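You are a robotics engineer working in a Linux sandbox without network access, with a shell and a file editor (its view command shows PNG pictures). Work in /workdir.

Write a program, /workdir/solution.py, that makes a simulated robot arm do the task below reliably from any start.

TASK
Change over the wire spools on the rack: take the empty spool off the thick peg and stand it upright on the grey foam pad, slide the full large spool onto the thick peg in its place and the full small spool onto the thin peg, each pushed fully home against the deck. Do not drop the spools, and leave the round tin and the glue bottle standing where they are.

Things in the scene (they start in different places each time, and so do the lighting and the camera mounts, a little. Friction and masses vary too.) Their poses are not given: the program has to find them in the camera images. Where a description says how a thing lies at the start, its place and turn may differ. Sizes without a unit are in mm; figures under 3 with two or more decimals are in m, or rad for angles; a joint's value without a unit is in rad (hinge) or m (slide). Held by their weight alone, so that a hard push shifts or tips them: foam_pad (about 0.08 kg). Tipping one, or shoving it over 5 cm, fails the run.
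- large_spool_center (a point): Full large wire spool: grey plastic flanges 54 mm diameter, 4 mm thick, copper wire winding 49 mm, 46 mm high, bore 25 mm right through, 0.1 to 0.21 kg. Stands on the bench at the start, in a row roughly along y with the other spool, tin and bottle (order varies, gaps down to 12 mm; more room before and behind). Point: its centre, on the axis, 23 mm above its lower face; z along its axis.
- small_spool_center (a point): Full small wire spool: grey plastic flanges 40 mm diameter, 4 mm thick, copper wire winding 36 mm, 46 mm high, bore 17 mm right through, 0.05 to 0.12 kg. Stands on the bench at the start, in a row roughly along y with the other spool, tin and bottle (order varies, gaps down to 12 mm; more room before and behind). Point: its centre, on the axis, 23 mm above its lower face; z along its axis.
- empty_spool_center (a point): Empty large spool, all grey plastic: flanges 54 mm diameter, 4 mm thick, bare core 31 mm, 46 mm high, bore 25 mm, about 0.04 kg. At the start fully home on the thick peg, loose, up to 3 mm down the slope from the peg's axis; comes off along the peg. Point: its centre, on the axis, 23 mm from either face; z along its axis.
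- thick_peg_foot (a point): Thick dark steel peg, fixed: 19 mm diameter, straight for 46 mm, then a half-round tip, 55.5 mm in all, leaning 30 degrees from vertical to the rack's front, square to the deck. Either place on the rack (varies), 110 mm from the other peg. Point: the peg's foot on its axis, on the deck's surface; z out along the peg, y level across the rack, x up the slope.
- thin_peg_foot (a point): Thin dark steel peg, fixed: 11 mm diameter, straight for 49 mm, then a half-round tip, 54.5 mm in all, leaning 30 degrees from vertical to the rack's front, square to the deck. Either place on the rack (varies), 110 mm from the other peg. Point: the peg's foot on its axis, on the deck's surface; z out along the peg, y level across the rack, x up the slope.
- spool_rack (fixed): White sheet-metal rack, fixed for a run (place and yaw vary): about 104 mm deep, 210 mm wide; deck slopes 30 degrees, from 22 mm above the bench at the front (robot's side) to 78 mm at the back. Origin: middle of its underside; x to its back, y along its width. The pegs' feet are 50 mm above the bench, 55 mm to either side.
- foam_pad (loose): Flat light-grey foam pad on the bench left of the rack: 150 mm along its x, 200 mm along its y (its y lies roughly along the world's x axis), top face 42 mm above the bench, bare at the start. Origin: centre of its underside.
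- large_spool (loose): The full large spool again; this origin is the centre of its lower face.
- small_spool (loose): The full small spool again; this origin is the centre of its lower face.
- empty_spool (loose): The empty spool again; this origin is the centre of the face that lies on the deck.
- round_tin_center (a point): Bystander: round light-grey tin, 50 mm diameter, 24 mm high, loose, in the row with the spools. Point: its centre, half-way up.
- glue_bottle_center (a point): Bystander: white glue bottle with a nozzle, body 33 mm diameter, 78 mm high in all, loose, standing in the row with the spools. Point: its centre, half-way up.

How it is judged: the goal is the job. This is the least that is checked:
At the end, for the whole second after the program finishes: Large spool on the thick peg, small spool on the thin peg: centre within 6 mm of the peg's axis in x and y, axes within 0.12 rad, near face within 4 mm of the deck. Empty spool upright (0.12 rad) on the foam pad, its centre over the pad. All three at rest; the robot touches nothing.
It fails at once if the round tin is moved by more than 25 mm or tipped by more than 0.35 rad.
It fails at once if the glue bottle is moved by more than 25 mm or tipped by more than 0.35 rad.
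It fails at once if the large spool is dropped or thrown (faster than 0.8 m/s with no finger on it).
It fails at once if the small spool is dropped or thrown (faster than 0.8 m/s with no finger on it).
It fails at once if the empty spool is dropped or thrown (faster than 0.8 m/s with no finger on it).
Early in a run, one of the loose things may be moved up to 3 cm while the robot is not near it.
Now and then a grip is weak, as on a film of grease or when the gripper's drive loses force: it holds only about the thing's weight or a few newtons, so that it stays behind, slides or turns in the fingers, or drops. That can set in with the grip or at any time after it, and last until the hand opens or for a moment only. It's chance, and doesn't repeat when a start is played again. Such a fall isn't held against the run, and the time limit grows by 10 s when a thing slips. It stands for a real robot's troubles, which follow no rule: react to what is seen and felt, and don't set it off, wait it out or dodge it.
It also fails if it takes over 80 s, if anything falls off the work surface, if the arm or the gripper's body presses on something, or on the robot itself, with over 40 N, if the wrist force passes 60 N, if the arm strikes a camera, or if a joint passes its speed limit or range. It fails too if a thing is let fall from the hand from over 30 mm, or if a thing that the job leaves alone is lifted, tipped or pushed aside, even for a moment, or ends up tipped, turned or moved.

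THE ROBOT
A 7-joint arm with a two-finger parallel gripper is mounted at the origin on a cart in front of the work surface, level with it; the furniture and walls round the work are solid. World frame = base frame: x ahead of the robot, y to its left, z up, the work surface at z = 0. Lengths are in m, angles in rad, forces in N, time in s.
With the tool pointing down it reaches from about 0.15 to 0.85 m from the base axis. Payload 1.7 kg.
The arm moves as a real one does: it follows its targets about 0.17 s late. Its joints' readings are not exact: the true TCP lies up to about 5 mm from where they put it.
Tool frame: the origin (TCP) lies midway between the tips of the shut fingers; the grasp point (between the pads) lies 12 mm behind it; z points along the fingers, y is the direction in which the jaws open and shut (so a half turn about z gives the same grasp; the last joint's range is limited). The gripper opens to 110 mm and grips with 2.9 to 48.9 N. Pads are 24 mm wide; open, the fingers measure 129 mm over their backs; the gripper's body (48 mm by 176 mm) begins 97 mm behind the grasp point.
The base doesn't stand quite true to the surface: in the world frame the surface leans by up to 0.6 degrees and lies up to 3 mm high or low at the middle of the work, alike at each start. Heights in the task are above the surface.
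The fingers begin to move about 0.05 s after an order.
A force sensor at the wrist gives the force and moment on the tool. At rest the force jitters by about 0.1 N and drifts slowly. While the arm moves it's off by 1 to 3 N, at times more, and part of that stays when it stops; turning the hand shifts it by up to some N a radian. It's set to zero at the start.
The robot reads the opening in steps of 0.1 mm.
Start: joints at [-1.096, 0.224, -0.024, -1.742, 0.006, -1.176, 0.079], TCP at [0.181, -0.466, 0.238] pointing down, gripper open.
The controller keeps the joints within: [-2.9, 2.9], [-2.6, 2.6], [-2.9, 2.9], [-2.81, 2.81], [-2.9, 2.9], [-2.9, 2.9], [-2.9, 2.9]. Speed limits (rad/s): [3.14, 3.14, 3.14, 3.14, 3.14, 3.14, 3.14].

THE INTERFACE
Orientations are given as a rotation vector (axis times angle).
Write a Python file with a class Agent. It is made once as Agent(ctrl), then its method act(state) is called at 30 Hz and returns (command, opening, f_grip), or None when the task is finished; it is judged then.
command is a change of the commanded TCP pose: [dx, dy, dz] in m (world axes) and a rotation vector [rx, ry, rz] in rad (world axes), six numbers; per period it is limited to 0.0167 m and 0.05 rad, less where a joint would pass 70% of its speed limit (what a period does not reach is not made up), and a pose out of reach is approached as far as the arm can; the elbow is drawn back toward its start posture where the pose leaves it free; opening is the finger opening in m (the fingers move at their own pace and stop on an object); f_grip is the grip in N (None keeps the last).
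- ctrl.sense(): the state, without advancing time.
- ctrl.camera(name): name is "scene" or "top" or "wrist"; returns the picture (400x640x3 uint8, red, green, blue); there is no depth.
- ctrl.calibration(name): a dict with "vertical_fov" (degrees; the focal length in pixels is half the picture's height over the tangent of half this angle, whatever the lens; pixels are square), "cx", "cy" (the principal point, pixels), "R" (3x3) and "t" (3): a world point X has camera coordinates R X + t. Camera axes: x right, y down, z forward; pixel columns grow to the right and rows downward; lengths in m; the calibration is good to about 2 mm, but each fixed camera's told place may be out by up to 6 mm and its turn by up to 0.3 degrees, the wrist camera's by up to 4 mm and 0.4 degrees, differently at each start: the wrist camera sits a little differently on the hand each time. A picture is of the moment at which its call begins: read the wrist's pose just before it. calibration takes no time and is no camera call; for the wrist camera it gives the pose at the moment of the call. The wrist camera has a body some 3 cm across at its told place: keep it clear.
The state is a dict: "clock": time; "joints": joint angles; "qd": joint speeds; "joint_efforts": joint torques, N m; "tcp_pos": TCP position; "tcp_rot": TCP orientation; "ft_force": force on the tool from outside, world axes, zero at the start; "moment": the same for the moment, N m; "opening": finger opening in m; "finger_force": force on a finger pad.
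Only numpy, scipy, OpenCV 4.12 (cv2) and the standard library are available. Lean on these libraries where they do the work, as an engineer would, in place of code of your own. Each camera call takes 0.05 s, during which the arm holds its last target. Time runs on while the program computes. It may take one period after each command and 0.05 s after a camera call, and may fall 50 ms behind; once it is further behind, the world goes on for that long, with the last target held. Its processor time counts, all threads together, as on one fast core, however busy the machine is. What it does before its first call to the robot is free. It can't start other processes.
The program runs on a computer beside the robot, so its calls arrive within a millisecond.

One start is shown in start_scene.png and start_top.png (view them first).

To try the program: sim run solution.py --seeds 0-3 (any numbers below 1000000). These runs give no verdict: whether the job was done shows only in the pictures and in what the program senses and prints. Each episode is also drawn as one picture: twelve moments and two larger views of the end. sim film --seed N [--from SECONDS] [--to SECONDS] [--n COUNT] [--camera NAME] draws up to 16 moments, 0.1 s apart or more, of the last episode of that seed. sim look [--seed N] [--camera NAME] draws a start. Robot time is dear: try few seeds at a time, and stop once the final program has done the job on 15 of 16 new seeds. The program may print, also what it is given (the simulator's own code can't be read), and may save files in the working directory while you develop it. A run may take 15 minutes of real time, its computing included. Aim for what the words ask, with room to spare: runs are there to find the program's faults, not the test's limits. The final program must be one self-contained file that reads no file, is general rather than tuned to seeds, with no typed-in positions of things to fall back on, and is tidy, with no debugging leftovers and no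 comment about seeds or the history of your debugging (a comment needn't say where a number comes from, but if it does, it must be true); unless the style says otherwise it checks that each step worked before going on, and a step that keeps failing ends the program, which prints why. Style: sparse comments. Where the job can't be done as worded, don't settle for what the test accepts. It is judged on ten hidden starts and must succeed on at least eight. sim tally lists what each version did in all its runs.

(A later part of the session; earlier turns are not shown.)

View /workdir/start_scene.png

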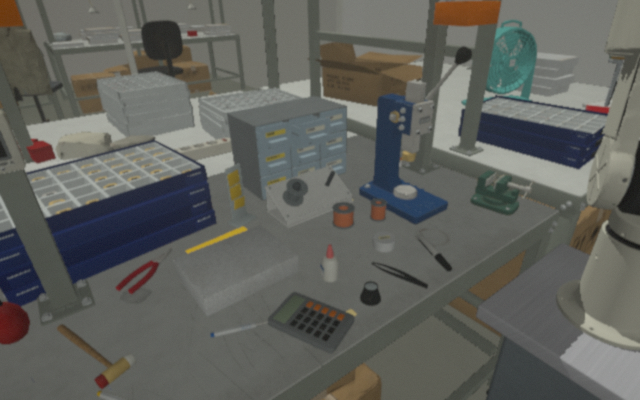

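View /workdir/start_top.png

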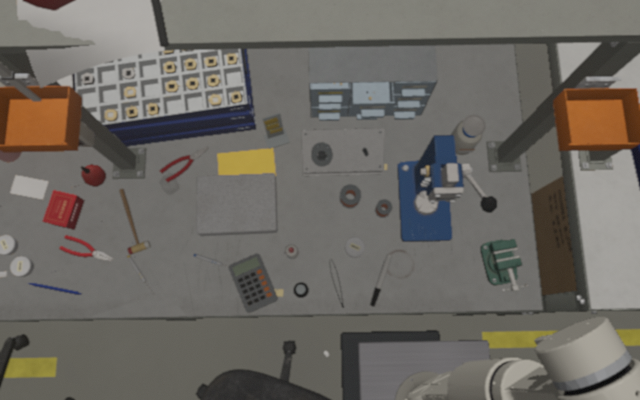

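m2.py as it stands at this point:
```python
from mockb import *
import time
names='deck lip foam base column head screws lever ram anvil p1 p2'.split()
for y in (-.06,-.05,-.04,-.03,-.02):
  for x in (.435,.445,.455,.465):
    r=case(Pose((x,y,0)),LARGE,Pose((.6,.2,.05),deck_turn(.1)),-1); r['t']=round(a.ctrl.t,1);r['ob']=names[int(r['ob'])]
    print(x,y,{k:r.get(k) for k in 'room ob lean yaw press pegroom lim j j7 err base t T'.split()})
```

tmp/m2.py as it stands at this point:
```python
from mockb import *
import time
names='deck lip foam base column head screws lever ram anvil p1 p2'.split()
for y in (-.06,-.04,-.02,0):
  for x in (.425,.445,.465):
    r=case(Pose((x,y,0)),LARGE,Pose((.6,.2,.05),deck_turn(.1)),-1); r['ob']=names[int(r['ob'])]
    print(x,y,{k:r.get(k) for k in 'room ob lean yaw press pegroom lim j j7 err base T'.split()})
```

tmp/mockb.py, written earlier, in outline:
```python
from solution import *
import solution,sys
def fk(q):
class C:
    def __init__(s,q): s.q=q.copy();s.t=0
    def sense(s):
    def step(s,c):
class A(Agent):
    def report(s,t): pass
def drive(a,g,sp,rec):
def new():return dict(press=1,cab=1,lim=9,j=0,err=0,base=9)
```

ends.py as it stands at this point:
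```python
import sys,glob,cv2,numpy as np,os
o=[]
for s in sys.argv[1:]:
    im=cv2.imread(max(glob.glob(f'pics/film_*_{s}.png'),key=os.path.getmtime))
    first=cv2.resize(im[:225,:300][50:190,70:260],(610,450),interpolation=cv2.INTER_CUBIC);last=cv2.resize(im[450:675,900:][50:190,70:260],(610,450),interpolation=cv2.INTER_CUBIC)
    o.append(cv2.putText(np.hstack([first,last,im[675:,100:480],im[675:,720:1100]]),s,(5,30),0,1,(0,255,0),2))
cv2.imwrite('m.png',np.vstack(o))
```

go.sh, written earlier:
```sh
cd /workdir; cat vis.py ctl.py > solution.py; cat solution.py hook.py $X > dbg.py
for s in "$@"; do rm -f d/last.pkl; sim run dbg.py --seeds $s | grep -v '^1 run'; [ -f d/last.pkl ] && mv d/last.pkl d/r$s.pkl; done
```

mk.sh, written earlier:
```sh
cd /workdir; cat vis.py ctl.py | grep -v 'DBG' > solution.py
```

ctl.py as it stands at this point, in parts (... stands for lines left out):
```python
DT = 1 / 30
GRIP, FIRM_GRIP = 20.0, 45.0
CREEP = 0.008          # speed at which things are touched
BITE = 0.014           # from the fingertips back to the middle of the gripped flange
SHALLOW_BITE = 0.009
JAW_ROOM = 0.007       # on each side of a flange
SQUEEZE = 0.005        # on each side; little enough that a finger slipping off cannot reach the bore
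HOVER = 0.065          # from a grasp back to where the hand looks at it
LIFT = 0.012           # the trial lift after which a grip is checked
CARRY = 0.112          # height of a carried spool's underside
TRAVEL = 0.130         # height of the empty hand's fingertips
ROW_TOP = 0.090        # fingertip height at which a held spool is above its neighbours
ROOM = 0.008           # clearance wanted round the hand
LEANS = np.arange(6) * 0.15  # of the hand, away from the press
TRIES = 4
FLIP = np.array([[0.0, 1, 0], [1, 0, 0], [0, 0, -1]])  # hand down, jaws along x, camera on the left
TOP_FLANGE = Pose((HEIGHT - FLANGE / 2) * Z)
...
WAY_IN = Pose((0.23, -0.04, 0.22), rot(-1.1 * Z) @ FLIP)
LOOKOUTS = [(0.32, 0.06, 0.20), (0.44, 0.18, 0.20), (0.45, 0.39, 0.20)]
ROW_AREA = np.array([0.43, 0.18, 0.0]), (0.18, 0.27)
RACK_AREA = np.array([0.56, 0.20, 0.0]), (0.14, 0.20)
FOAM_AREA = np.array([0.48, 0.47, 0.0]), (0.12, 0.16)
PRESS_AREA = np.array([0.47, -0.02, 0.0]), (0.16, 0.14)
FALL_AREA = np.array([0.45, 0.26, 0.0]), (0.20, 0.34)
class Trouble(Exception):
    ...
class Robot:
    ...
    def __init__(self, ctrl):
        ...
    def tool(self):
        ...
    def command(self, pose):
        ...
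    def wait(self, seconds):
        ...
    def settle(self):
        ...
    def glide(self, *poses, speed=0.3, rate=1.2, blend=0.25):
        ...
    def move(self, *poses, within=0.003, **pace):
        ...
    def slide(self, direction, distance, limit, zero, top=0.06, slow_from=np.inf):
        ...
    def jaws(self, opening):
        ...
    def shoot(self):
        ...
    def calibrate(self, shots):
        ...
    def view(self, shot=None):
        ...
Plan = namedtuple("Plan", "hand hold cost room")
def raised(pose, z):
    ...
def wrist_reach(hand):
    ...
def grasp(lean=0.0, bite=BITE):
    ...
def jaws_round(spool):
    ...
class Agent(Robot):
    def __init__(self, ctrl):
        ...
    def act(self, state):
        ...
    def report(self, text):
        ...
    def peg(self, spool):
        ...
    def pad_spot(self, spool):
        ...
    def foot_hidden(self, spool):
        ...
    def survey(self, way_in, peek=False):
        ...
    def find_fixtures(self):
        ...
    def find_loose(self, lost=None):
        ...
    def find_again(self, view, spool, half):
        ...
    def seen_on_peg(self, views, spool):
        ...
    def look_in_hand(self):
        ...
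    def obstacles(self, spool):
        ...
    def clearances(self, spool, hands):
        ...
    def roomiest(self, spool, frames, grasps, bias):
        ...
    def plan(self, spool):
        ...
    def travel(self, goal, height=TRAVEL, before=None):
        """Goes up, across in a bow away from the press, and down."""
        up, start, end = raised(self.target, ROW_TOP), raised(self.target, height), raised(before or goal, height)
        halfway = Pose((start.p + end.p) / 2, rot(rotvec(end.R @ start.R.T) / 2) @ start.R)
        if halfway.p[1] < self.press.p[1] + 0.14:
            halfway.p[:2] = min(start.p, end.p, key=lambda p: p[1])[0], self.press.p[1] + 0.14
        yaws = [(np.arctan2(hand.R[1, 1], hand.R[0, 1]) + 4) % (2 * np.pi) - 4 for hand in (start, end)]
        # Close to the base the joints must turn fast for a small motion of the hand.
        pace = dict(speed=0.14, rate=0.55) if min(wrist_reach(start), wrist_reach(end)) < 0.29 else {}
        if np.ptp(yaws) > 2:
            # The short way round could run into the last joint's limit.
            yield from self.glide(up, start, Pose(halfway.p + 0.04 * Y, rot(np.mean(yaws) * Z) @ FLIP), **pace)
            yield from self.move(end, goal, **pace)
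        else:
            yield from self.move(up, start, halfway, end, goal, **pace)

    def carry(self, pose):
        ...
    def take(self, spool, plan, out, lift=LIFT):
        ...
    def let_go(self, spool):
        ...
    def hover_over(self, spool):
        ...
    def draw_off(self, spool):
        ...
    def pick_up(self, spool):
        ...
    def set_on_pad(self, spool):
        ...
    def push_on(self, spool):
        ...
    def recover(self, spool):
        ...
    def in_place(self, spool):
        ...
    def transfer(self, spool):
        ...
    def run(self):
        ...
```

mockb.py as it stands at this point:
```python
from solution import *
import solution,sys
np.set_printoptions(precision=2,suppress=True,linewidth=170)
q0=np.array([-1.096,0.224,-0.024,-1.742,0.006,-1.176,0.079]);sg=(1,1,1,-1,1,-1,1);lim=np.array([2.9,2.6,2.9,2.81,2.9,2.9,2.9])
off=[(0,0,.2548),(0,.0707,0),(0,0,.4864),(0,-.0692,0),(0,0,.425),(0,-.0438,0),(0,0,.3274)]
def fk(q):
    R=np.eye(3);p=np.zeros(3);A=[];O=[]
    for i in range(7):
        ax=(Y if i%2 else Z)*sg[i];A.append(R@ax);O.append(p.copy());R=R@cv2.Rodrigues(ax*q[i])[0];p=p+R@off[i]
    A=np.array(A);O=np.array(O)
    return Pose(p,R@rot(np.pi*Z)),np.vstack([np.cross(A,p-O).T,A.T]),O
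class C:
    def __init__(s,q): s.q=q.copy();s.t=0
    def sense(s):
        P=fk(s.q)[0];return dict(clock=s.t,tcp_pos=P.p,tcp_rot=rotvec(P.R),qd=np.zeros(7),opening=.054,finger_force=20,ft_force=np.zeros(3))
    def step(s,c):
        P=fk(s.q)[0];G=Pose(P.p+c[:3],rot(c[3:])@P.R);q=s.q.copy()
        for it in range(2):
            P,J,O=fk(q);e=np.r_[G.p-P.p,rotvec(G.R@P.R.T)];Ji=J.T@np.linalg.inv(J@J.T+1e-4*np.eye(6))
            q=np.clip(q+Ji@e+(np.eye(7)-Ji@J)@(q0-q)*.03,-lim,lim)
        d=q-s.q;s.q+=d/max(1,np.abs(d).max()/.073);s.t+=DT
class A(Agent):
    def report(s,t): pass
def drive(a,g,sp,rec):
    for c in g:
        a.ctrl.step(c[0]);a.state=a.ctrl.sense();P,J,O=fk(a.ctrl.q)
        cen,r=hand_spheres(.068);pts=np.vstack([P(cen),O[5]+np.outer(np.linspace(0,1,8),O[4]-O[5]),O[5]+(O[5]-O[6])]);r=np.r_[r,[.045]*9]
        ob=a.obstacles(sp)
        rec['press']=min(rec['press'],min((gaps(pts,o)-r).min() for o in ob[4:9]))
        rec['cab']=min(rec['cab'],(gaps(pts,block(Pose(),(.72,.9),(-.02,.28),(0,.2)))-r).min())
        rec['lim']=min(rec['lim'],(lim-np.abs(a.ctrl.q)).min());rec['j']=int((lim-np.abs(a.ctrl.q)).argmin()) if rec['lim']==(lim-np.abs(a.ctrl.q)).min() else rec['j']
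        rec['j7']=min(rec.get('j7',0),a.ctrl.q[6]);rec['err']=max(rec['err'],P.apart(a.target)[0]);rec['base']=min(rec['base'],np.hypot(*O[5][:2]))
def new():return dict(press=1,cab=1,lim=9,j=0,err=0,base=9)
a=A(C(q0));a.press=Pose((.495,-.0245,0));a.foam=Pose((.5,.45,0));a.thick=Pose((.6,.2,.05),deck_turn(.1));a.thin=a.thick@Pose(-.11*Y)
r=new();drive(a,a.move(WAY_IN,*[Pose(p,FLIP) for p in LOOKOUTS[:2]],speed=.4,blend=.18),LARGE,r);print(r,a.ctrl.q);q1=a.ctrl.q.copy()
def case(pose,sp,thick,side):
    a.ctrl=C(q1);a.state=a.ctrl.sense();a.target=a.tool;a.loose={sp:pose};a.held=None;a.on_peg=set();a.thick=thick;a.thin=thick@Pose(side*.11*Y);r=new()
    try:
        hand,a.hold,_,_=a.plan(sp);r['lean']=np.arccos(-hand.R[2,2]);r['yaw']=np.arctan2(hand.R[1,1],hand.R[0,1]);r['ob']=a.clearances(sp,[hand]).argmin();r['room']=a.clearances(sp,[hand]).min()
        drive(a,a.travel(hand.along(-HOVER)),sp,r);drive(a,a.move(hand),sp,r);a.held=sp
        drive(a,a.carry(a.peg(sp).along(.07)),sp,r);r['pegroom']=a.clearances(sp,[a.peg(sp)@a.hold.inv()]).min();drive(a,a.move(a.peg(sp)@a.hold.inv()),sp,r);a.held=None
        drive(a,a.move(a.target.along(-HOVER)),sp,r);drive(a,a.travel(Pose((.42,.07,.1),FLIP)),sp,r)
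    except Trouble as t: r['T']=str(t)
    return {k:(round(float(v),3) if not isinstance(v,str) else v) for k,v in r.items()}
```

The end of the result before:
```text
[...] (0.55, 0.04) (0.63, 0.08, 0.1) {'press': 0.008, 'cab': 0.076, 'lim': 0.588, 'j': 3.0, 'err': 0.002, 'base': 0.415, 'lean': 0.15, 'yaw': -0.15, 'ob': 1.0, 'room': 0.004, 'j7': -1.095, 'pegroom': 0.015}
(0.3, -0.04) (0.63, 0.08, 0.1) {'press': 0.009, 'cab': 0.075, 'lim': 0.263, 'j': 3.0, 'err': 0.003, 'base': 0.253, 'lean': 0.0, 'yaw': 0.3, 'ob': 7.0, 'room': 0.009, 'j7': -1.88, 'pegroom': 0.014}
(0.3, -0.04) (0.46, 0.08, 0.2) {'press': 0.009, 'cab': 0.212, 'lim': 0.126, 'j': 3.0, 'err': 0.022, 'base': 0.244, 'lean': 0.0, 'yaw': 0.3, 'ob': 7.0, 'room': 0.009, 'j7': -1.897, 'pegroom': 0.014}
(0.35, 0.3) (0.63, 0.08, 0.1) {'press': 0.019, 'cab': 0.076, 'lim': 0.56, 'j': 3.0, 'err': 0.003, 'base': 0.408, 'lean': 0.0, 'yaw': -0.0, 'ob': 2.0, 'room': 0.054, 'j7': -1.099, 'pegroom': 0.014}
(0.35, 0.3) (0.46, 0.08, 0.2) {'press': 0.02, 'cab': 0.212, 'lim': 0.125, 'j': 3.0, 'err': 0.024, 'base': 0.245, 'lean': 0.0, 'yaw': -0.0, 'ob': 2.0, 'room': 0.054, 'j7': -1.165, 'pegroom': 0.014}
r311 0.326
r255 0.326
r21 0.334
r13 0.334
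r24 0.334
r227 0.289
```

```bash
cd /workdir && python3 - <<'E'
s=open('ctl.py').read()
def rep(a,b):
    global s
    assert s.count(a)==1,a
    s=s.replace(a,b)
rep("wrist_reach(end)) < 0.29","wrist_reach(end)) < 0.305")
rep("""            halfway.p[:2] = min(start.p, end.p, key=lambda p: p[1])[0], self.press.p[1] + 0.14
""","""            nearer = min(start, end, key=lambda hand: hand.p[1])
            halfway.p[:2] = nearer.p[0], self.press.p[1] + 0.14
            if nearer.p[1] < self.press.p[1] + 0.06:
                halfway.R = rot(rotvec(nearer.R @ halfway.R.T) / 2) @ halfway.R
""")
open('ctl.py','w').write(s)
E
bash mk.sh; python3 m2.py | cut -c1-220; python3 mock.py st | cut -c1-220
```

```text
{'press': np.float64(0.02030680967963328), 'cab': np.float64(0.22034906834201345), 'lim': np.float64(0.4696841897217965), 'j': 3, 'err': np.float64(0.0005331626372341853), 'base': np.float64(0.23946614951663284), 'j7': n
0.435 -0.06 {'room': 0.0, 'ob': 'ram', 'lean': 0.45, 'yaw': 1.163, 'press': -0.003, 'pegroom': 0.02, 'lim': 0.174, 'j': 3.0, 'j7': -2.035, 'err': 0.003, 'base': 0.246, 't': 12.9, 'T': None}
0.445 -0.06 {'room': -0.011, 'ob': 'ram', 'lean': 0.6, 'yaw': 1.05, 'press': -0.012, 'pegroom': 0.02, 'lim': 0.091, 'j': 3.0, 'j7': -1.232, 'err': 0.003, 'base': 0.211, 't': 12.8, 'T': None}
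0.455 -0.06 {'room': -0.015, 'ob': 'ram', 'lean': 0.75, 'yaw': 0.9, 'press': -0.018, 'pegroom': 0.021, 'lim': 0.06, 'j': 3.0, 'j7': -1.092, 'err': 0.004, 'base': 0.22, 't': 12.6, 'T': None}
0.465 -0.06 {'room': -0.019, 'ob': 'ram', 'lean': 0.75, 'yaw': 0.9, 'press': -0.02, 'pegroom': 0.021, 'lim': 0.081, 'j': 3.0, 'j7': -1.092, 'err': 0.004, 'base': 0.228, 't': 12.6, 'T': None}
0.435 -0.05 {'room': 0.002, 'ob': 'ram', 'lean': 0.45, 'yaw': 1.186, 'press': -0.003, 'pegroom': 0.02, 'lim': 0.17, 'j': 3.0, 'j7': -2.035, 'err': 0.003, 'base': 0.245, 't': 12.9, 'T': None}
0.445 -0.05 {'room': -0.007, 'ob': 'ram', 'lean': 0.75, 'yaw': 1.188, 'press': 0.005, 'pegroom': None, 'lim': 0.0, 'j': 3.0, 'j7': -1.067, 'err': 0.047, 'base': 0.164, 't': 6.9, 'T': 'the hand cannot reach its goal'}
0.455 -0.05 {'room': -0.015, 'ob': 'ram', 'lean': 0.6, 'yaw': 1.191, 'press': -0.013, 'pegroom': 0.02, 'lim': 0.087, 'j': 3.0, 'j7': -1.356, 'err': 0.004, 'base': 0.202, 't': 13.0, 'T': None}
0.465 -0.05 {'room': -0.018, 'ob': 'ram', 'lean': 0.75, 'yaw': 1.193, 'press': 0.005, 'pegroom': None, 'lim': 0.0, 'j': 3.0, 'j7': -1.067, 'err': 0.022, 'base': 0.17, 't': 5.9, 'T': 'the hand cannot reach its goal'}
0.435 -0.04 {'room': 0.003, 'ob': 'anvil', 'lean': 0.45, 'yaw': 1.208, 'press': -0.002, 'pegroom': 0.02, 'lim': 0.166, 'j': 3.0, 'j7': -2.035, 'err': 0.003, 'base': 0.244, 't': 12.8, 'T': None}
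0.445 -0.04 {'room': -0.002, 'ob': 'ram', 'lean': 0.45, 'yaw': 1.21, 'press': -0.003, 'pegroom': 0.02, 'lim': 0.189, 'j': 3.0, 'j7': -2.019, 'err': 0.003, 'base': 0.253, 't': 12.8, 'T': None}
0.455 -0.04 {'room': -0.01, 'ob': 'ram', 'lean': 0.75, 'yaw': 1.212, 'press': 0.011, 'pegroom': None, 'lim': 0.0, 'j': 3.0, 'j7': -1.079, 'err': 0.037, 'base': 0.167, 't': 6.5, 'T': 'the hand cannot reach its goal'}
0.465 -0.04 {'room': -0.012, 'ob': 'ram', 'lean': 0.6, 'yaw': 1.214, 'press': -0.009, 'pegroom': 0.02, 'lim': 0.103, 'j': 3.0, 'j7': -1.362, 'err': 0.004, 'base': 0.21, 't': 12.9, 'T': None}
0.435 -0.03 {'room': 0.005, 'ob': 'anvil', 'lean': 0.45, 'yaw': 1.231, 'press': 0.002, 'pegroom': 0.018, 'lim': 0.163, 'j': 3.0, 'j7': -2.028, 'err': 0.003, 'base': 0.243, 't': 12.8, 'T': None}
0.445 -0.03 {'room': 0.003, 'ob': 'anvil', 'lean': 0.45, 'yaw': 1.233, 'press': -0.004, 'pegroom': 0.02, 'lim': 0.186, 'j': 3.0, 'j7': -2.019, 'err': 0.003, 'base': 0.253, 't': 12.7, 'T': None}
0.455 -0.03 {'room': -0.004, 'ob': 'ram', 'lean': 0.6, 'yaw': 1.2, 'press': -0.002, 'pegroom': 0.019, 'lim': 0.089, 'j': 3.0, 'j7': -1.338, 'err': 0.004, 'base': 0.207, 't': 12.9, 'T': None}
0.465 -0.03 {'room': -0.004, 'ob': 'head', 'lean': 0.6, 'yaw': 1.236, 'press': -0.002, 'pegroom': 0.02, 'lim': 0.101, 'j': 3.0, 'j7': -1.372, 'err': 0.004, 'base': 0.21, 't': 12.9, 'T': None}
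0.435 -0.02 {'room': 0.006, 'ob': 'base', 'lean': 0.45, 'yaw': 1.2, 'press': 0.003, 'pegroom': 0.018, 'lim': 0.168, 'j': 3.0, 'j7': -1.913, 'err': 0.003, 'base': 0.247, 't': 12.6, 'T': None}
0.445 -0.02 {'room': 0.003, 'ob': 'head', 'lean': 0.45, 'yaw': 1.2, 'press': -0.005, 'pegroom': 0.018, 'lim': 0.191, 'j': 3.0, 'j7': -1.901, 'err': 0.003, 'base': 0.256, 't': 12.6, 'T': None}
0.455 -0.02 {'room': 0.005, 'ob': 'head', 'lean': 0.6, 'yaw': 1.2, 'press': 0.006, 'pegroom': 0.02, 'lim': 0.086, 'j': 3.0, 'j7': -1.326, 'err': 0.003, 'base': 0.208, 't': 12.6, 'T': None}
0.465 -0.02 {'room': 0.005, 'ob': 'head', 'lean': 0.6, 'yaw': 1.257, 'press': -0.0, 'pegroom': 0.02, 'lim': 0.099, 'j': 3.0, 'j7': -1.382, 'err': 0.003, 'base': 0.21, 't': 13.2, 'T': None}
{'press': np.float64(0.02030680967963328), 'cab': np.float64(0.22034906834201345), 'lim': np.float64(0.4696841897217965), 'j': 3, 'err': np.float64(0.0005331626372341853), 'base': np.float64(0.23946614951663284), 'j7': n
(0.42, -0.02) (0.63, 0.08, 0.1) {'press': 0.009, 'cab': 0.076, 'lim': 0.283, 'j': 3.0, 'err': 0.002, 'base': 0.312, 'lean': 0.3, 'yaw': 0.9, 'ob': 3.0, 'room': 0.007, 'j7': -1.779, 'pegroom': 0.015}
(0.42, -0.02) (0.46, 0.08, 0.2) {'press': 0.009, 'cab': 0.212, 'lim': 0.236, 'j': 3.0, 'err': 0.015, 'base': 0.289, 'lean': 0.3, 'yaw': 0.9, 'ob': 3.0, 'room': 0.007, 'j7': -1.785, 'pegroom': 0.015}
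(0.447, -0.029) (0.63, 0.08, 0.1) {'press': -0.006, 'cab': 0.077, 'lim': 0.19, 'j': 3.0, 'err': 0.003, 'base': 0.255, 'lean': 0.45, 'yaw': 1.235, 'ob': 8.0, 'room': 0.001, 'j7': -2.015, 'pegroom': 0.017}
(0.447, -0.029) (0.46, 0.08, 0.2) {'press': -0.006, 'cab': 0.212, 'lim': 0.19, 'j': 3.0, 'err': 0.013, 'base': 0.255, 'lean': 0.45, 'yaw': 1.235, 'ob': 8.0, 'room': 0.001, 'j7': -2.019, 'pegroom': 0.017}
(0.455, -0.01) (0.63, 0.08, 0.1) {'press': 0.011, 'cab': 0.076, 'lim': 0.091, 'j': 3.0, 'err': 0.003, 'base': 0.213, 'lean': 0.6, 'yaw': 1.2, 'ob': 9.0, 'room': 0.003, 'j7': -1.314, 'pegroom': 0.016}
(0.455, -0.01) (0.46, 0.08, 0.2) {'press': 0.011, 'cab': 0.212, 'lim': 0.091, 'j': 3.0, 'err': 0.01, 'base': 0.213, 'lean': 0.6, 'yaw': 1.2, 'ob': 0.0, 'room': 0.001, 'j7': -1.314, 'pegroom': 0.016}
(0.425, -0.04) (0.63, 0.08, 0.1) {'press': 0.002, 'cab': 0.076, 'lim': 0.145, 'j': 3.0, 'err': 0.003, 'base': 0.235, 'lean': 0.45, 'yaw': 1.2, 'ob': 3.0, 'room': 0.006, 'j7': -2.021, 'pegroom': 0.015}
(0.425, -0.04) (0.46, 0.08, 0.2) {'press': 0.002, 'cab': 0.212, 'lim': 0.145, 'j': 3.0, 'err': 0.013, 'base': 0.235, 'lean': 0.45, 'yaw': 1.2, 'ob': 3.0, 'room': 0.006, 'j7': -2.024, 'pegroom': 0.015}
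(0.425, 0.01) (0.63, 0.08, 0.1) {'press': 0.011, 'cab': 0.077, 'lim': 0.406, 'j': 3.0, 'err': 0.007, 'base': 0.367, 'lean': 0.15, 'yaw': 0.75, 'ob': 3.0, 'room': 0.008, 'j7': -1.767, 'pegroom': 0.015}
(0.45, 0.02) (0.63, 0.08, 0.1) {'press': 0.01, 'cab': 0.077, 'lim': 0.5, 'j': 3.0, 'err': 0.001, 'base': 0.405, 'lean': 0.3, 'yaw': 0.3, 'ob': 3.0, 'room': 0.007, 'j7': -1.094, 'pegroom': 0.015}
(0.48, 0.03) (0.63, 0.08, 0.1) {'press': 0.008, 'cab': 0.077, 'lim': 0.588, 'j': 3.0, 'err': 0.001, 'base': 0.415, 'lean': 0.3, 'yaw': 0.15, 'ob': 3.0, 'room': 0.007, 'j7': -1.095, 'pegroom': 0.015}
(0.55, 0.04) (0.63, 0.08, 0.1) {'press': 0.008, 'cab': 0.076, 'lim': 0.588, 'j': 3.0, 'err': 0.002, 'base': 0.415, 'lean': 0.15, 'yaw': -0.15, 'ob': 1.0, 'room': 0.004, 'j7': -1.095, 'pegroom': 0.015}
(0.3, -0.04) (0.63, 0.08, 0.1) {'press': 0.009, 'cab': 0.076, 'lim': 0.263, 'j': 3.0, 'err': 0.003, 'base': 0.281, 'lean': 0.0, 'yaw': 0.3, 'ob': 7.0, 'room': 0.009, 'j7': -1.893, 'pegroom': 0.014}
(0.3, -0.04) (0.46, 0.08, 0.2) {'press': 0.009, 'cab': 0.212, 'lim': 0.125, 'j': 3.0, 'err': 0.022, 'base': 0.245, 'lean': 0.0, 'yaw': 0.3, 'ob': 7.0, 'room': 0.009, 'j7': -1.894, 'pegroom': 0.014}
(0.35, 0.3) (0.63, 0.08, 0.1) {'press': 0.019, 'cab': 0.076, 'lim': 0.56, 'j': 3.0, 'err': 0.003, 'base': 0.408, 'lean': 0.0, 'yaw': -0.0, 'ob': 2.0, 'room': 0.054, 'j7': -1.099, 'pegroom': 0.014}
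(0.35, 0.3) (0.46, 0.08, 0.2) {'press': 0.02, 'cab': 0.212, 'lim': 0.125, 'j': 3.0, 'err': 0.024, 'base': 0.245, 'lean': 0.0, 'yaw': -0.0, 'ob': 2.0, 'room': 0.054, 'j7': -1.165, 'pegroom': 0.014}
```

```bash
cd /workdir && python3 - <<'E'
s=open('ctl.py').read()
def rep(a,b):
    global s
    assert s.count(a)==1,a
    s=s.replace(a,b)
rep("""            nearer = min(start, end, key=lambda hand: hand.p[1])
            halfway.p[:2] = nearer.p[0], self.press.p[1] + 0.14
            if nearer.p[1] < self.press.p[1] + 0.06:
                halfway.R = rot(rotvec(nearer.R @ halfway.R.T) / 2) @ halfway.R
""","""            x, y, _ = min(start.p, end.p, key=lambda p: p[1])
            in_front = x < self.press.p[0] and y < self.press.p[1] + 0.06
            halfway.p[:2] = x - 0.04 * in_front, self.press.p[1] + 0.14
""")
open('ctl.py','w').write(s)
E
bash mk.sh; python3 m2.py | cut -c1-220; python3 mock.py st | cut -c1-220
```

```text
{'press': np.float64(0.02030680967963328), 'cab': np.float64(0.22034906834201345), 'lim': np.float64(0.4696841897217965), 'j': 3, 'err': np.float64(0.0005331626372341853), 'base': np.float64(0.23946614951663284), 'j7': n
0.435 -0.06 {'room': 0.0, 'ob': 'ram', 'lean': 0.45, 'yaw': 1.163, 'press': -0.004, 'pegroom': 0.02, 'lim': 0.175, 'j': 3.0, 'j7': -2.025, 'err': 0.003, 'base': 0.245, 't': 12.2, 'T': None}
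0.445 -0.06 {'room': -0.011, 'ob': 'ram', 'lean': 0.6, 'yaw': 1.05, 'press': -0.012, 'pegroom': 0.02, 'lim': 0.092, 'j': 3.0, 'j7': -1.287, 'err': 0.003, 'base': 0.211, 't': 12.1, 'T': None}
0.455 -0.06 {'room': -0.015, 'ob': 'ram', 'lean': 0.75, 'yaw': 0.9, 'press': -0.018, 'pegroom': 0.021, 'lim': 0.06, 'j': 3.0, 'j7': -1.092, 'err': 0.004, 'base': 0.22, 't': 12.1, 'T': None}
0.465 -0.06 {'room': -0.019, 'ob': 'ram', 'lean': 0.75, 'yaw': 0.9, 'press': -0.02, 'pegroom': 0.021, 'lim': 0.081, 'j': 3.0, 'j7': -1.092, 'err': 0.004, 'base': 0.228, 't': 12.1, 'T': None}
0.435 -0.05 {'room': 0.002, 'ob': 'ram', 'lean': 0.45, 'yaw': 1.186, 'press': -0.004, 'pegroom': 0.02, 'lim': 0.17, 'j': 3.0, 'j7': -2.024, 'err': 0.003, 'base': 0.245, 't': 12.1, 'T': None}
0.445 -0.05 {'room': -0.007, 'ob': 'ram', 'lean': 0.75, 'yaw': 1.188, 'press': 0.005, 'pegroom': None, 'lim': 0.0, 'j': 3.0, 'j7': -1.112, 'err': 0.047, 'base': 0.165, 't': 6.5, 'T': 'the hand cannot reach its goal'}
0.455 -0.05 {'room': -0.015, 'ob': 'ram', 'lean': 0.6, 'yaw': 1.191, 'press': -0.013, 'pegroom': 0.02, 'lim': 0.088, 'j': 3.0, 'j7': -1.41, 'err': 0.004, 'base': 0.202, 't': 12.6, 'T': None}
0.465 -0.05 {'room': -0.018, 'ob': 'ram', 'lean': 0.75, 'yaw': 1.193, 'press': 0.005, 'pegroom': None, 'lim': 0.0, 'j': 3.0, 'j7': -1.113, 'err': 0.022, 'base': 0.17, 't': 5.5, 'T': 'the hand cannot reach its goal'}
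0.435 -0.04 {'room': 0.003, 'ob': 'anvil', 'lean': 0.45, 'yaw': 1.208, 'press': -0.003, 'pegroom': 0.02, 'lim': 0.166, 'j': 3.0, 'j7': -2.023, 'err': 0.003, 'base': 0.244, 't': 12.1, 'T': None}
0.445 -0.04 {'room': -0.002, 'ob': 'ram', 'lean': 0.45, 'yaw': 1.21, 'press': -0.003, 'pegroom': 0.02, 'lim': 0.189, 'j': 3.0, 'j7': -2.006, 'err': 0.003, 'base': 0.252, 't': 12.0, 'T': None}
0.455 -0.04 {'room': -0.01, 'ob': 'ram', 'lean': 0.75, 'yaw': 1.212, 'press': 0.011, 'pegroom': None, 'lim': 0.0, 'j': 3.0, 'j7': -1.121, 'err': 0.037, 'base': 0.167, 't': 6.1, 'T': 'the hand cannot reach its goal'}
0.465 -0.04 {'room': -0.012, 'ob': 'ram', 'lean': 0.6, 'yaw': 1.214, 'press': -0.011, 'pegroom': 0.02, 'lim': 0.104, 'j': 3.0, 'j7': -1.412, 'err': 0.003, 'base': 0.21, 't': 12.6, 'T': None}
0.435 -0.03 {'room': 0.005, 'ob': 'anvil', 'lean': 0.45, 'yaw': 1.231, 'press': 0.002, 'pegroom': 0.018, 'lim': 0.164, 'j': 3.0, 'j7': -2.018, 'err': 0.003, 'base': 0.243, 't': 12.2, 'T': None}
0.445 -0.03 {'room': 0.003, 'ob': 'anvil', 'lean': 0.45, 'yaw': 1.233, 'press': -0.004, 'pegroom': 0.02, 'lim': 0.186, 'j': 3.0, 'j7': -2.009, 'err': 0.003, 'base': 0.252, 't': 12.1, 'T': None}
0.455 -0.03 {'room': -0.004, 'ob': 'ram', 'lean': 0.6, 'yaw': 1.2, 'press': -0.003, 'pegroom': 0.019, 'lim': 0.089, 'j': 3.0, 'j7': -1.383, 'err': 0.004, 'base': 0.207, 't': 12.3, 'T': None}
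0.465 -0.03 {'room': -0.004, 'ob': 'head', 'lean': 0.6, 'yaw': 1.236, 'press': -0.004, 'pegroom': 0.02, 'lim': 0.101, 'j': 3.0, 'j7': -1.417, 'err': 0.003, 'base': 0.21, 't': 12.6, 'T': None}
0.435 -0.02 {'room': 0.006, 'ob': 'base', 'lean': 0.45, 'yaw': 1.2, 'press': 0.003, 'pegroom': 0.018, 'lim': 0.168, 'j': 3.0, 'j7': -1.905, 'err': 0.003, 'base': 0.247, 't': 12.1, 'T': None}
0.445 -0.02 {'room': 0.003, 'ob': 'head', 'lean': 0.45, 'yaw': 1.2, 'press': -0.005, 'pegroom': 0.018, 'lim': 0.191, 'j': 3.0, 'j7': -1.892, 'err': 0.003, 'base': 0.256, 't': 12.1, 'T': None}
0.455 -0.02 {'room': 0.005, 'ob': 'head', 'lean': 0.6, 'yaw': 1.2, 'press': 0.006, 'pegroom': 0.02, 'lim': 0.087, 'j': 3.0, 'j7': -1.365, 'err': 0.003, 'base': 0.207, 't': 12.2, 'T': None}
0.465 -0.02 {'room': 0.005, 'ob': 'head', 'lean': 0.6, 'yaw': 1.257, 'press': -0.0, 'pegroom': 0.02, 'lim': 0.099, 'j': 3.0, 'j7': -1.422, 'err': 0.003, 'base': 0.209, 't': 12.7, 'T': None}
{'press': np.float64(0.02030680967963328), 'cab': np.float64(0.22034906834201345), 'lim': np.float64(0.4696841897217965), 'j': 3, 'err': np.float64(0.0005331626372341853), 'base': np.float64(0.23946614951663284), 'j7': n
(0.42, -0.02) (0.63, 0.08, 0.1) {'press': 0.009, 'cab': 0.077, 'lim': 0.283, 'j': 3.0, 'err': 0.003, 'base': 0.29, 'lean': 0.3, 'yaw': 0.9, 'ob': 3.0, 'room': 0.007, 'j7': -1.765, 'pegroom': 0.015}
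(0.42, -0.02) (0.46, 0.08, 0.2) {'press': 0.009, 'cab': 0.212, 'lim': 0.228, 'j': 3.0, 'err': 0.015, 'base': 0.278, 'lean': 0.3, 'yaw': 0.9, 'ob': 3.0, 'room': 0.007, 'j7': -1.773, 'pegroom': 0.015}
(0.447, -0.029) (0.63, 0.08, 0.1) {'press': -0.006, 'cab': 0.077, 'lim': 0.19, 'j': 3.0, 'err': 0.003, 'base': 0.254, 'lean': 0.45, 'yaw': 1.235, 'ob': 8.0, 'room': 0.001, 'j7': -2.006, 'pegroom': 0.017}
(0.447, -0.029) (0.46, 0.08, 0.2) {'press': -0.006, 'cab': 0.212, 'lim': 0.19, 'j': 3.0, 'err': 0.013, 'base': 0.251, 'lean': 0.45, 'yaw': 1.235, 'ob': 8.0, 'room': 0.001, 'j7': -2.007, 'pegroom': 0.017}
(0.455, -0.01) (0.63, 0.08, 0.1) {'press': 0.011, 'cab': 0.076, 'lim': 0.092, 'j': 3.0, 'err': 0.003, 'base': 0.212, 'lean': 0.6, 'yaw': 1.2, 'ob': 9.0, 'room': 0.003, 'j7': -1.349, 'pegroom': 0.016}
(0.455, -0.01) (0.46, 0.08, 0.2) {'press': 0.011, 'cab': 0.212, 'lim': 0.092, 'j': 3.0, 'err': 0.01, 'base': 0.212, 'lean': 0.6, 'yaw': 1.2, 'ob': 0.0, 'room': 0.001, 'j7': -1.349, 'pegroom': 0.016}
(0.425, -0.04) (0.63, 0.08, 0.1) {'press': 0.002, 'cab': 0.075, 'lim': 0.145, 'j': 3.0, 'err': 0.003, 'base': 0.235, 'lean': 0.45, 'yaw': 1.2, 'ob': 3.0, 'room': 0.006, 'j7': -2.009, 'pegroom': 0.015}
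(0.425, -0.04) (0.46, 0.08, 0.2) {'press': 0.002, 'cab': 0.212, 'lim': 0.145, 'j': 3.0, 'err': 0.013, 'base': 0.235, 'lean': 0.45, 'yaw': 1.2, 'ob': 3.0, 'room': 0.006, 'j7': -2.014, 'pegroom': 0.015}
(0.425, 0.01) (0.63, 0.08, 0.1) {'press': 0.011, 'cab': 0.076, 'lim': 0.38, 'j': 3.0, 'err': 0.002, 'base': 0.319, 'lean': 0.15, 'yaw': 0.75, 'ob': 3.0, 'room': 0.008, 'j7': -1.766, 'pegroom': 0.015}
(0.45, 0.02) (0.63, 0.08, 0.1) {'press': 0.01, 'cab': 0.077, 'lim': 0.456, 'j': 3.0, 'err': 0.002, 'base': 0.361, 'lean': 0.3, 'yaw': 0.3, 'ob': 3.0, 'room': 0.007, 'j7': -1.095, 'pegroom': 0.015}
(0.48, 0.03) (0.63, 0.08, 0.1) {'press': 0.008, 'cab': 0.077, 'lim': 0.588, 'j': 3.0, 'err': 0.001, 'base': 0.415, 'lean': 0.3, 'yaw': 0.15, 'ob': 3.0, 'room': 0.007, 'j7': -1.095, 'pegroom': 0.015}
(0.55, 0.04) (0.63, 0.08, 0.1) {'press': 0.008, 'cab': 0.076, 'lim': 0.588, 'j': 3.0, 'err': 0.002, 'base': 0.415, 'lean': 0.15, 'yaw': -0.15, 'ob': 1.0, 'room': 0.004, 'j7': -1.095, 'pegroom': 0.015}
(0.3, -0.04) (0.63, 0.08, 0.1) {'press': 0.009, 'cab': 0.076, 'lim': 0.248, 'j': 3.0, 'err': 0.003, 'base': 0.216, 'lean': 0.0, 'yaw': 0.3, 'ob': 7.0, 'room': 0.009, 'j7': -1.895, 'pegroom': 0.014}
(0.3, -0.04) (0.46, 0.08, 0.2) {'press': 0.009, 'cab': 0.212, 'lim': 0.125, 'j': 3.0, 'err': 0.023, 'base': 0.214, 'lean': 0.0, 'yaw': 0.3, 'ob': 7.0, 'room': 0.009, 'j7': -1.896, 'pegroom': 0.014}
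(0.35, 0.3) (0.63, 0.08, 0.1) {'press': 0.019, 'cab': 0.076, 'lim': 0.56, 'j': 3.0, 'err': 0.003, 'base': 0.408, 'lean': 0.0, 'yaw': -0.0, 'ob': 2.0, 'room': 0.054, 'j7': -1.099, 'pegroom': 0.014}
(0.35, 0.3) (0.46, 0.08, 0.2) {'press': 0.02, 'cab': 0.212, 'lim': 0.125, 'j': 3.0, 'err': 0.024, 'base': 0.245, 'lean': 0.0, 'yaw': -0.0, 'ob': 2.0, 'room': 0.054, 'j7': -1.165, 'pegroom': 0.014}
```

```bash
cd /workdir && python3 - <<'E'
s=open('ctl.py').read()
s=s.replace("""            x, y, _ = min(start.p, end.p, key=lambda p: p[1])
            in_front = x < self.press.p[0] and y < self.press.p[1] + 0.06
            halfway.p[:2] = x - 0.04 * in_front, self.press.p[1] + 0.14
""","""            halfway.p[:2] = min(start.p, end.p, key=lambda p: p[1])[0], self.press.p[1] + 0.14
""")
open('ctl.py','w').write(s)
m=open('mockb.py').read()
m=m.replace("        rec['press']=","        G=np.array([gaps(pts,o)-r for o in ob[4:9]])\n        if G.min()<rec['press']: i,j=np.unravel_index(G.argmin(),G.shape); rec['where']=f'ob{i} t{a.ctrl.t:.1f} tcp{1000*P.p} pt{1000*P.inv()(pts[j])} w{1000*pts[j]}'\n        rec['press']=")
open('mockb.py','w').write(m)
E
bash mk.sh; cat > m3.py <<'E'
from mockb import *
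for xy in ((.445,-.02),(.445,-.03),(.435,-.05),(.445,-.04),(.465,-.02)):
    r=case(Pose((*xy,0)),LARGE,Pose((.6,.2,.05),deck_turn(.1)),-1); print(xy,r['press'],r['where'])
E
python3 m3.py | tail -5
```

```text
(0.445, -0.02) -0.005 ob3 t5.1 tcp[442.29 -16.85 110.4 ] pt[ -24.    -58.67 -150.  ] w[380.33 -55.56 255.93]
(0.445, -0.03) -0.004 ob3 t5.1 tcp[439.89 -26.02 111.05] pt[ -24.    -58.67 -150.  ] w[379.23 -66.69 256.59]
(0.435, -0.05) -0.003 ob3 t5.0 tcp[431.22 -46.25 107.93] pt[ -24.    -29.33 -150.  ] w[379.78 -56.82 253.46]
(0.445, -0.04) -0.003 ob3 t5.1 tcp[439.95 -35.9  111.08] pt[ -24.    -58.67 -150.  ] w[378.4  -75.21 256.63]
(0.465, -0.02) -0.0 ob3 t5.7 tcp[455.02 -15.9  113.58] pt[ -24.    -58.67 -150.  ] w[375.23 -51.6  250.98]
```

```bash
cd /workdir && diff ctl_prev.py ctl.py; bash go.sh 404 && python3 ends.py 404
```

View /workdir/m.png

```text
79c79
<     def glide(self, *poses, speed=0.3, blend=0.25):
---
>     def glide(self, *poses, speed=0.3, rate=1.2, blend=0.25):
84c84
<         spans = np.maximum(np.linalg.norm(legs[:, :3], axis=1) / speed, np.linalg.norm(legs[:, 3:], axis=1) / 1.2)
---
>         spans = np.maximum(np.linalg.norm(legs[:, :3], axis=1) / speed, np.linalg.norm(legs[:, 3:], axis=1) / rate)
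165a166,169
> def wrist_reach(hand):
>     return np.hypot(*hand.along(-WRIST).p[:2])
> 
> 
181a186
>         self.reached_in = False
357c362
<         cramped = np.array([np.hypot(*hand.along(-WRIST - HOVER).p[:2]) < 0.26 for hand in hands])
---
>         cramped = np.array([wrist_reach(hand.along(-HOVER)) < 0.26 for hand in hands])
374c379,380
<         yaws = np.arange(-1.8, 1.28 + np.arctan2(at.p[1], at.p[0]), 0.15)  # within the last joint's range
---
>         utmost = 1.3 + np.arctan2(at.p[1], at.p[0])  # within the joints' ranges
>         yaws = np.r_[np.arange(-1.8, utmost, 0.15), utmost]
387a394,395
>         # Close to the base the joints must turn fast for a small motion of the hand.
>         pace = dict(speed=0.14, rate=0.55) if min(wrist_reach(start), wrist_reach(end)) < 0.305 else {}
390,391c398,399
<             yield from self.glide(up, start, Pose(halfway.p + 0.04 * Y, rot(np.mean(yaws) * Z) @ FLIP))
<             yield from self.move(end, goal)
---
>             yield from self.glide(up, start, Pose(halfway.p + 0.04 * Y, rot(np.mean(yaws) * Z) @ FLIP), **pace)
>             yield from self.move(end, goal, **pace)
393c401
<             yield from self.move(up, start, halfway, end, goal)
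---
>             yield from self.move(up, start, halfway, end, goal, **pace)
404c412
<         self.force = FIRM_GRIP if lying else GRIP
---
>         self.force, self.reached_in = FIRM_GRIP if lying else GRIP, True
428c436
<         self.held, self.force = None, GRIP
---
>         self.held, self.force, self.reached_in = None, GRIP, False
514c522,523
<         yield from self.let_go(spool)
---
>         if self.reached_in:
>             yield from self.let_go(spool)
seed 404: ran (62.1 s, 2.6 s of it while the program computed)
  peaks (forces smoothed over 0.04 s; joint_speed as a share of its limit): {'wrist_N': 14.11, 'joint_speed': 0.31}
  printed:
      7.1 s  DBG foam [ 0.488  0.436 -0.003] 0.69
      7.1 s  DBG press [ 0.497 -0.025  0.   ] -0.000 0.69
      7.1 s  DBG plan empty spool x [-0.173  0.985  0.   ] z [ 0.492  0.086 -0.866] 16.2 #10
     11.9 s  DBG rack [0.608 0.204 0.047] 0.174 -1 0.75
     11.9 s  DBG plan empty spool x [-0.173  0.985  0.   ] z [ 0.492  0.087 -0.866] 16.5 #10
     15.2 s  DBG in hand [-0.391 -0.097  0.318] [ 0.    -0.013  0.   ] 0.94 opening 0.0525 13.9
     15.9 s  Recovering: the grip on the empty spool is not firm.
     17.4 s  DBG on peg [-1.553 -0.608 -0.174] 0.74
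     17.4 s  DBG plan empty spool x [-0.173  0.985  0.   ] z [ 0.492  0.087 -0.866] 16.5 #10
     20.4 s  DBG in hand [-0.931 -0.147  0.17 ] [ 0.    -0.012  0.   ] 0.89 opening 0.0524 20.0
     24.1 s  DBG in hand [-0.18   0.165  0.159] [ 0.    -0.002  0.   ] 0.89 opening 0.0524 20.0
     25.4 s  DBG down [0.722 0.771 0.201]
     26.6 s  DBG again empty spool [0.788 0.691 0.038] 0.60
     26.6 s  The empty spool is in place.
     30.8 s  DBG large spool [ 0.442 -0.039 -0.004] False [0.48, 0.28, 0.21, 0.16]
     30.8 s  DBG small spool [ 0.398  0.201 -0.   ] False [0.69, 0.32, 0.29, 0.25]
     30.8 s  DBG bottle [ 0.464  0.268 -0.001] False [0.55, 0.4, 0.31, 0.26]
     30.8 s  DBG tin [ 0.42   0.138 -0.003] False [0.61, 0.43, 0.35, 0.34]
     30.8 s  DBG empty spool [0.49  0.451 0.038] False [0.68]
     30.8 s  DBG plan large spool x [-0.839  0.326 -0.435] z [ 0.405 -0.158 -0.9  ] -1.3 #9
     30.8 s  DBG plan small spool x [0. 1. 0.] z [ 0.  0. -1.] 13.1 #27
     30.8 s  DBG plan small spool x [0. 1. 0.] z [ 0.  0. -1.] 13.1 #27
     33.6 s  DBG again small spool [ 0.465 -0.65  -0.101] 0.62
     33.6 s  DBG plan small spool x [0. 1. 0.] z [ 0.  0. -1.] 13.1 #27
     36.4 s  DBG in hand [-0.498 -0.143  1.399] [0.    0.001 0.   ] 0.94 opening 0.0394 20.0
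     38.3 s  DBG in hand [-0.018 -0.042  0.051] [0.    0.001 0.   ] 0.91 opening 0.0394 20.0
     41.1 s  DBG home [ 0.731  0.925 -0.819]
     42.3 s  DBG on peg [-3.079  0.874 -0.438] 0.93
     42.3 s  The small spool is in place.
     42.3 s  DBG plan large spool x [-0.839  0.326 -0.435] z [ 0.405 -0.158 -0.9  ] -1.3 #9
     46.5 s  DBG again large spool [ 2.017  0.636 -0.119] 0.41
     46.5 s  DBG plan large spool x [-0.839  0.326 -0.435] z [ 0.405 -0.158 -0.9  ] -1.5 #9
     50.2 s  DBG in hand [ 2.651 -0.056 -5.714] [-0.007  0.061 -0.   ] 0.80 opening 0.0543 20.0
     54.5 s  DBG in hand [-0.578  0.101  0.792] [-0.    -0.046  0.   ] 0.87 opening 0.0543 20.0
     58.9 s  DBG home [-0.096 -0.789  0.603]
     60.8 s  DBG on peg [-0.039 -2.523 -0.966] 0.84
     60.8 s  The large spool is in place.
seed 404 drawn, picture: /workdir/pics/film_61_404.png
```

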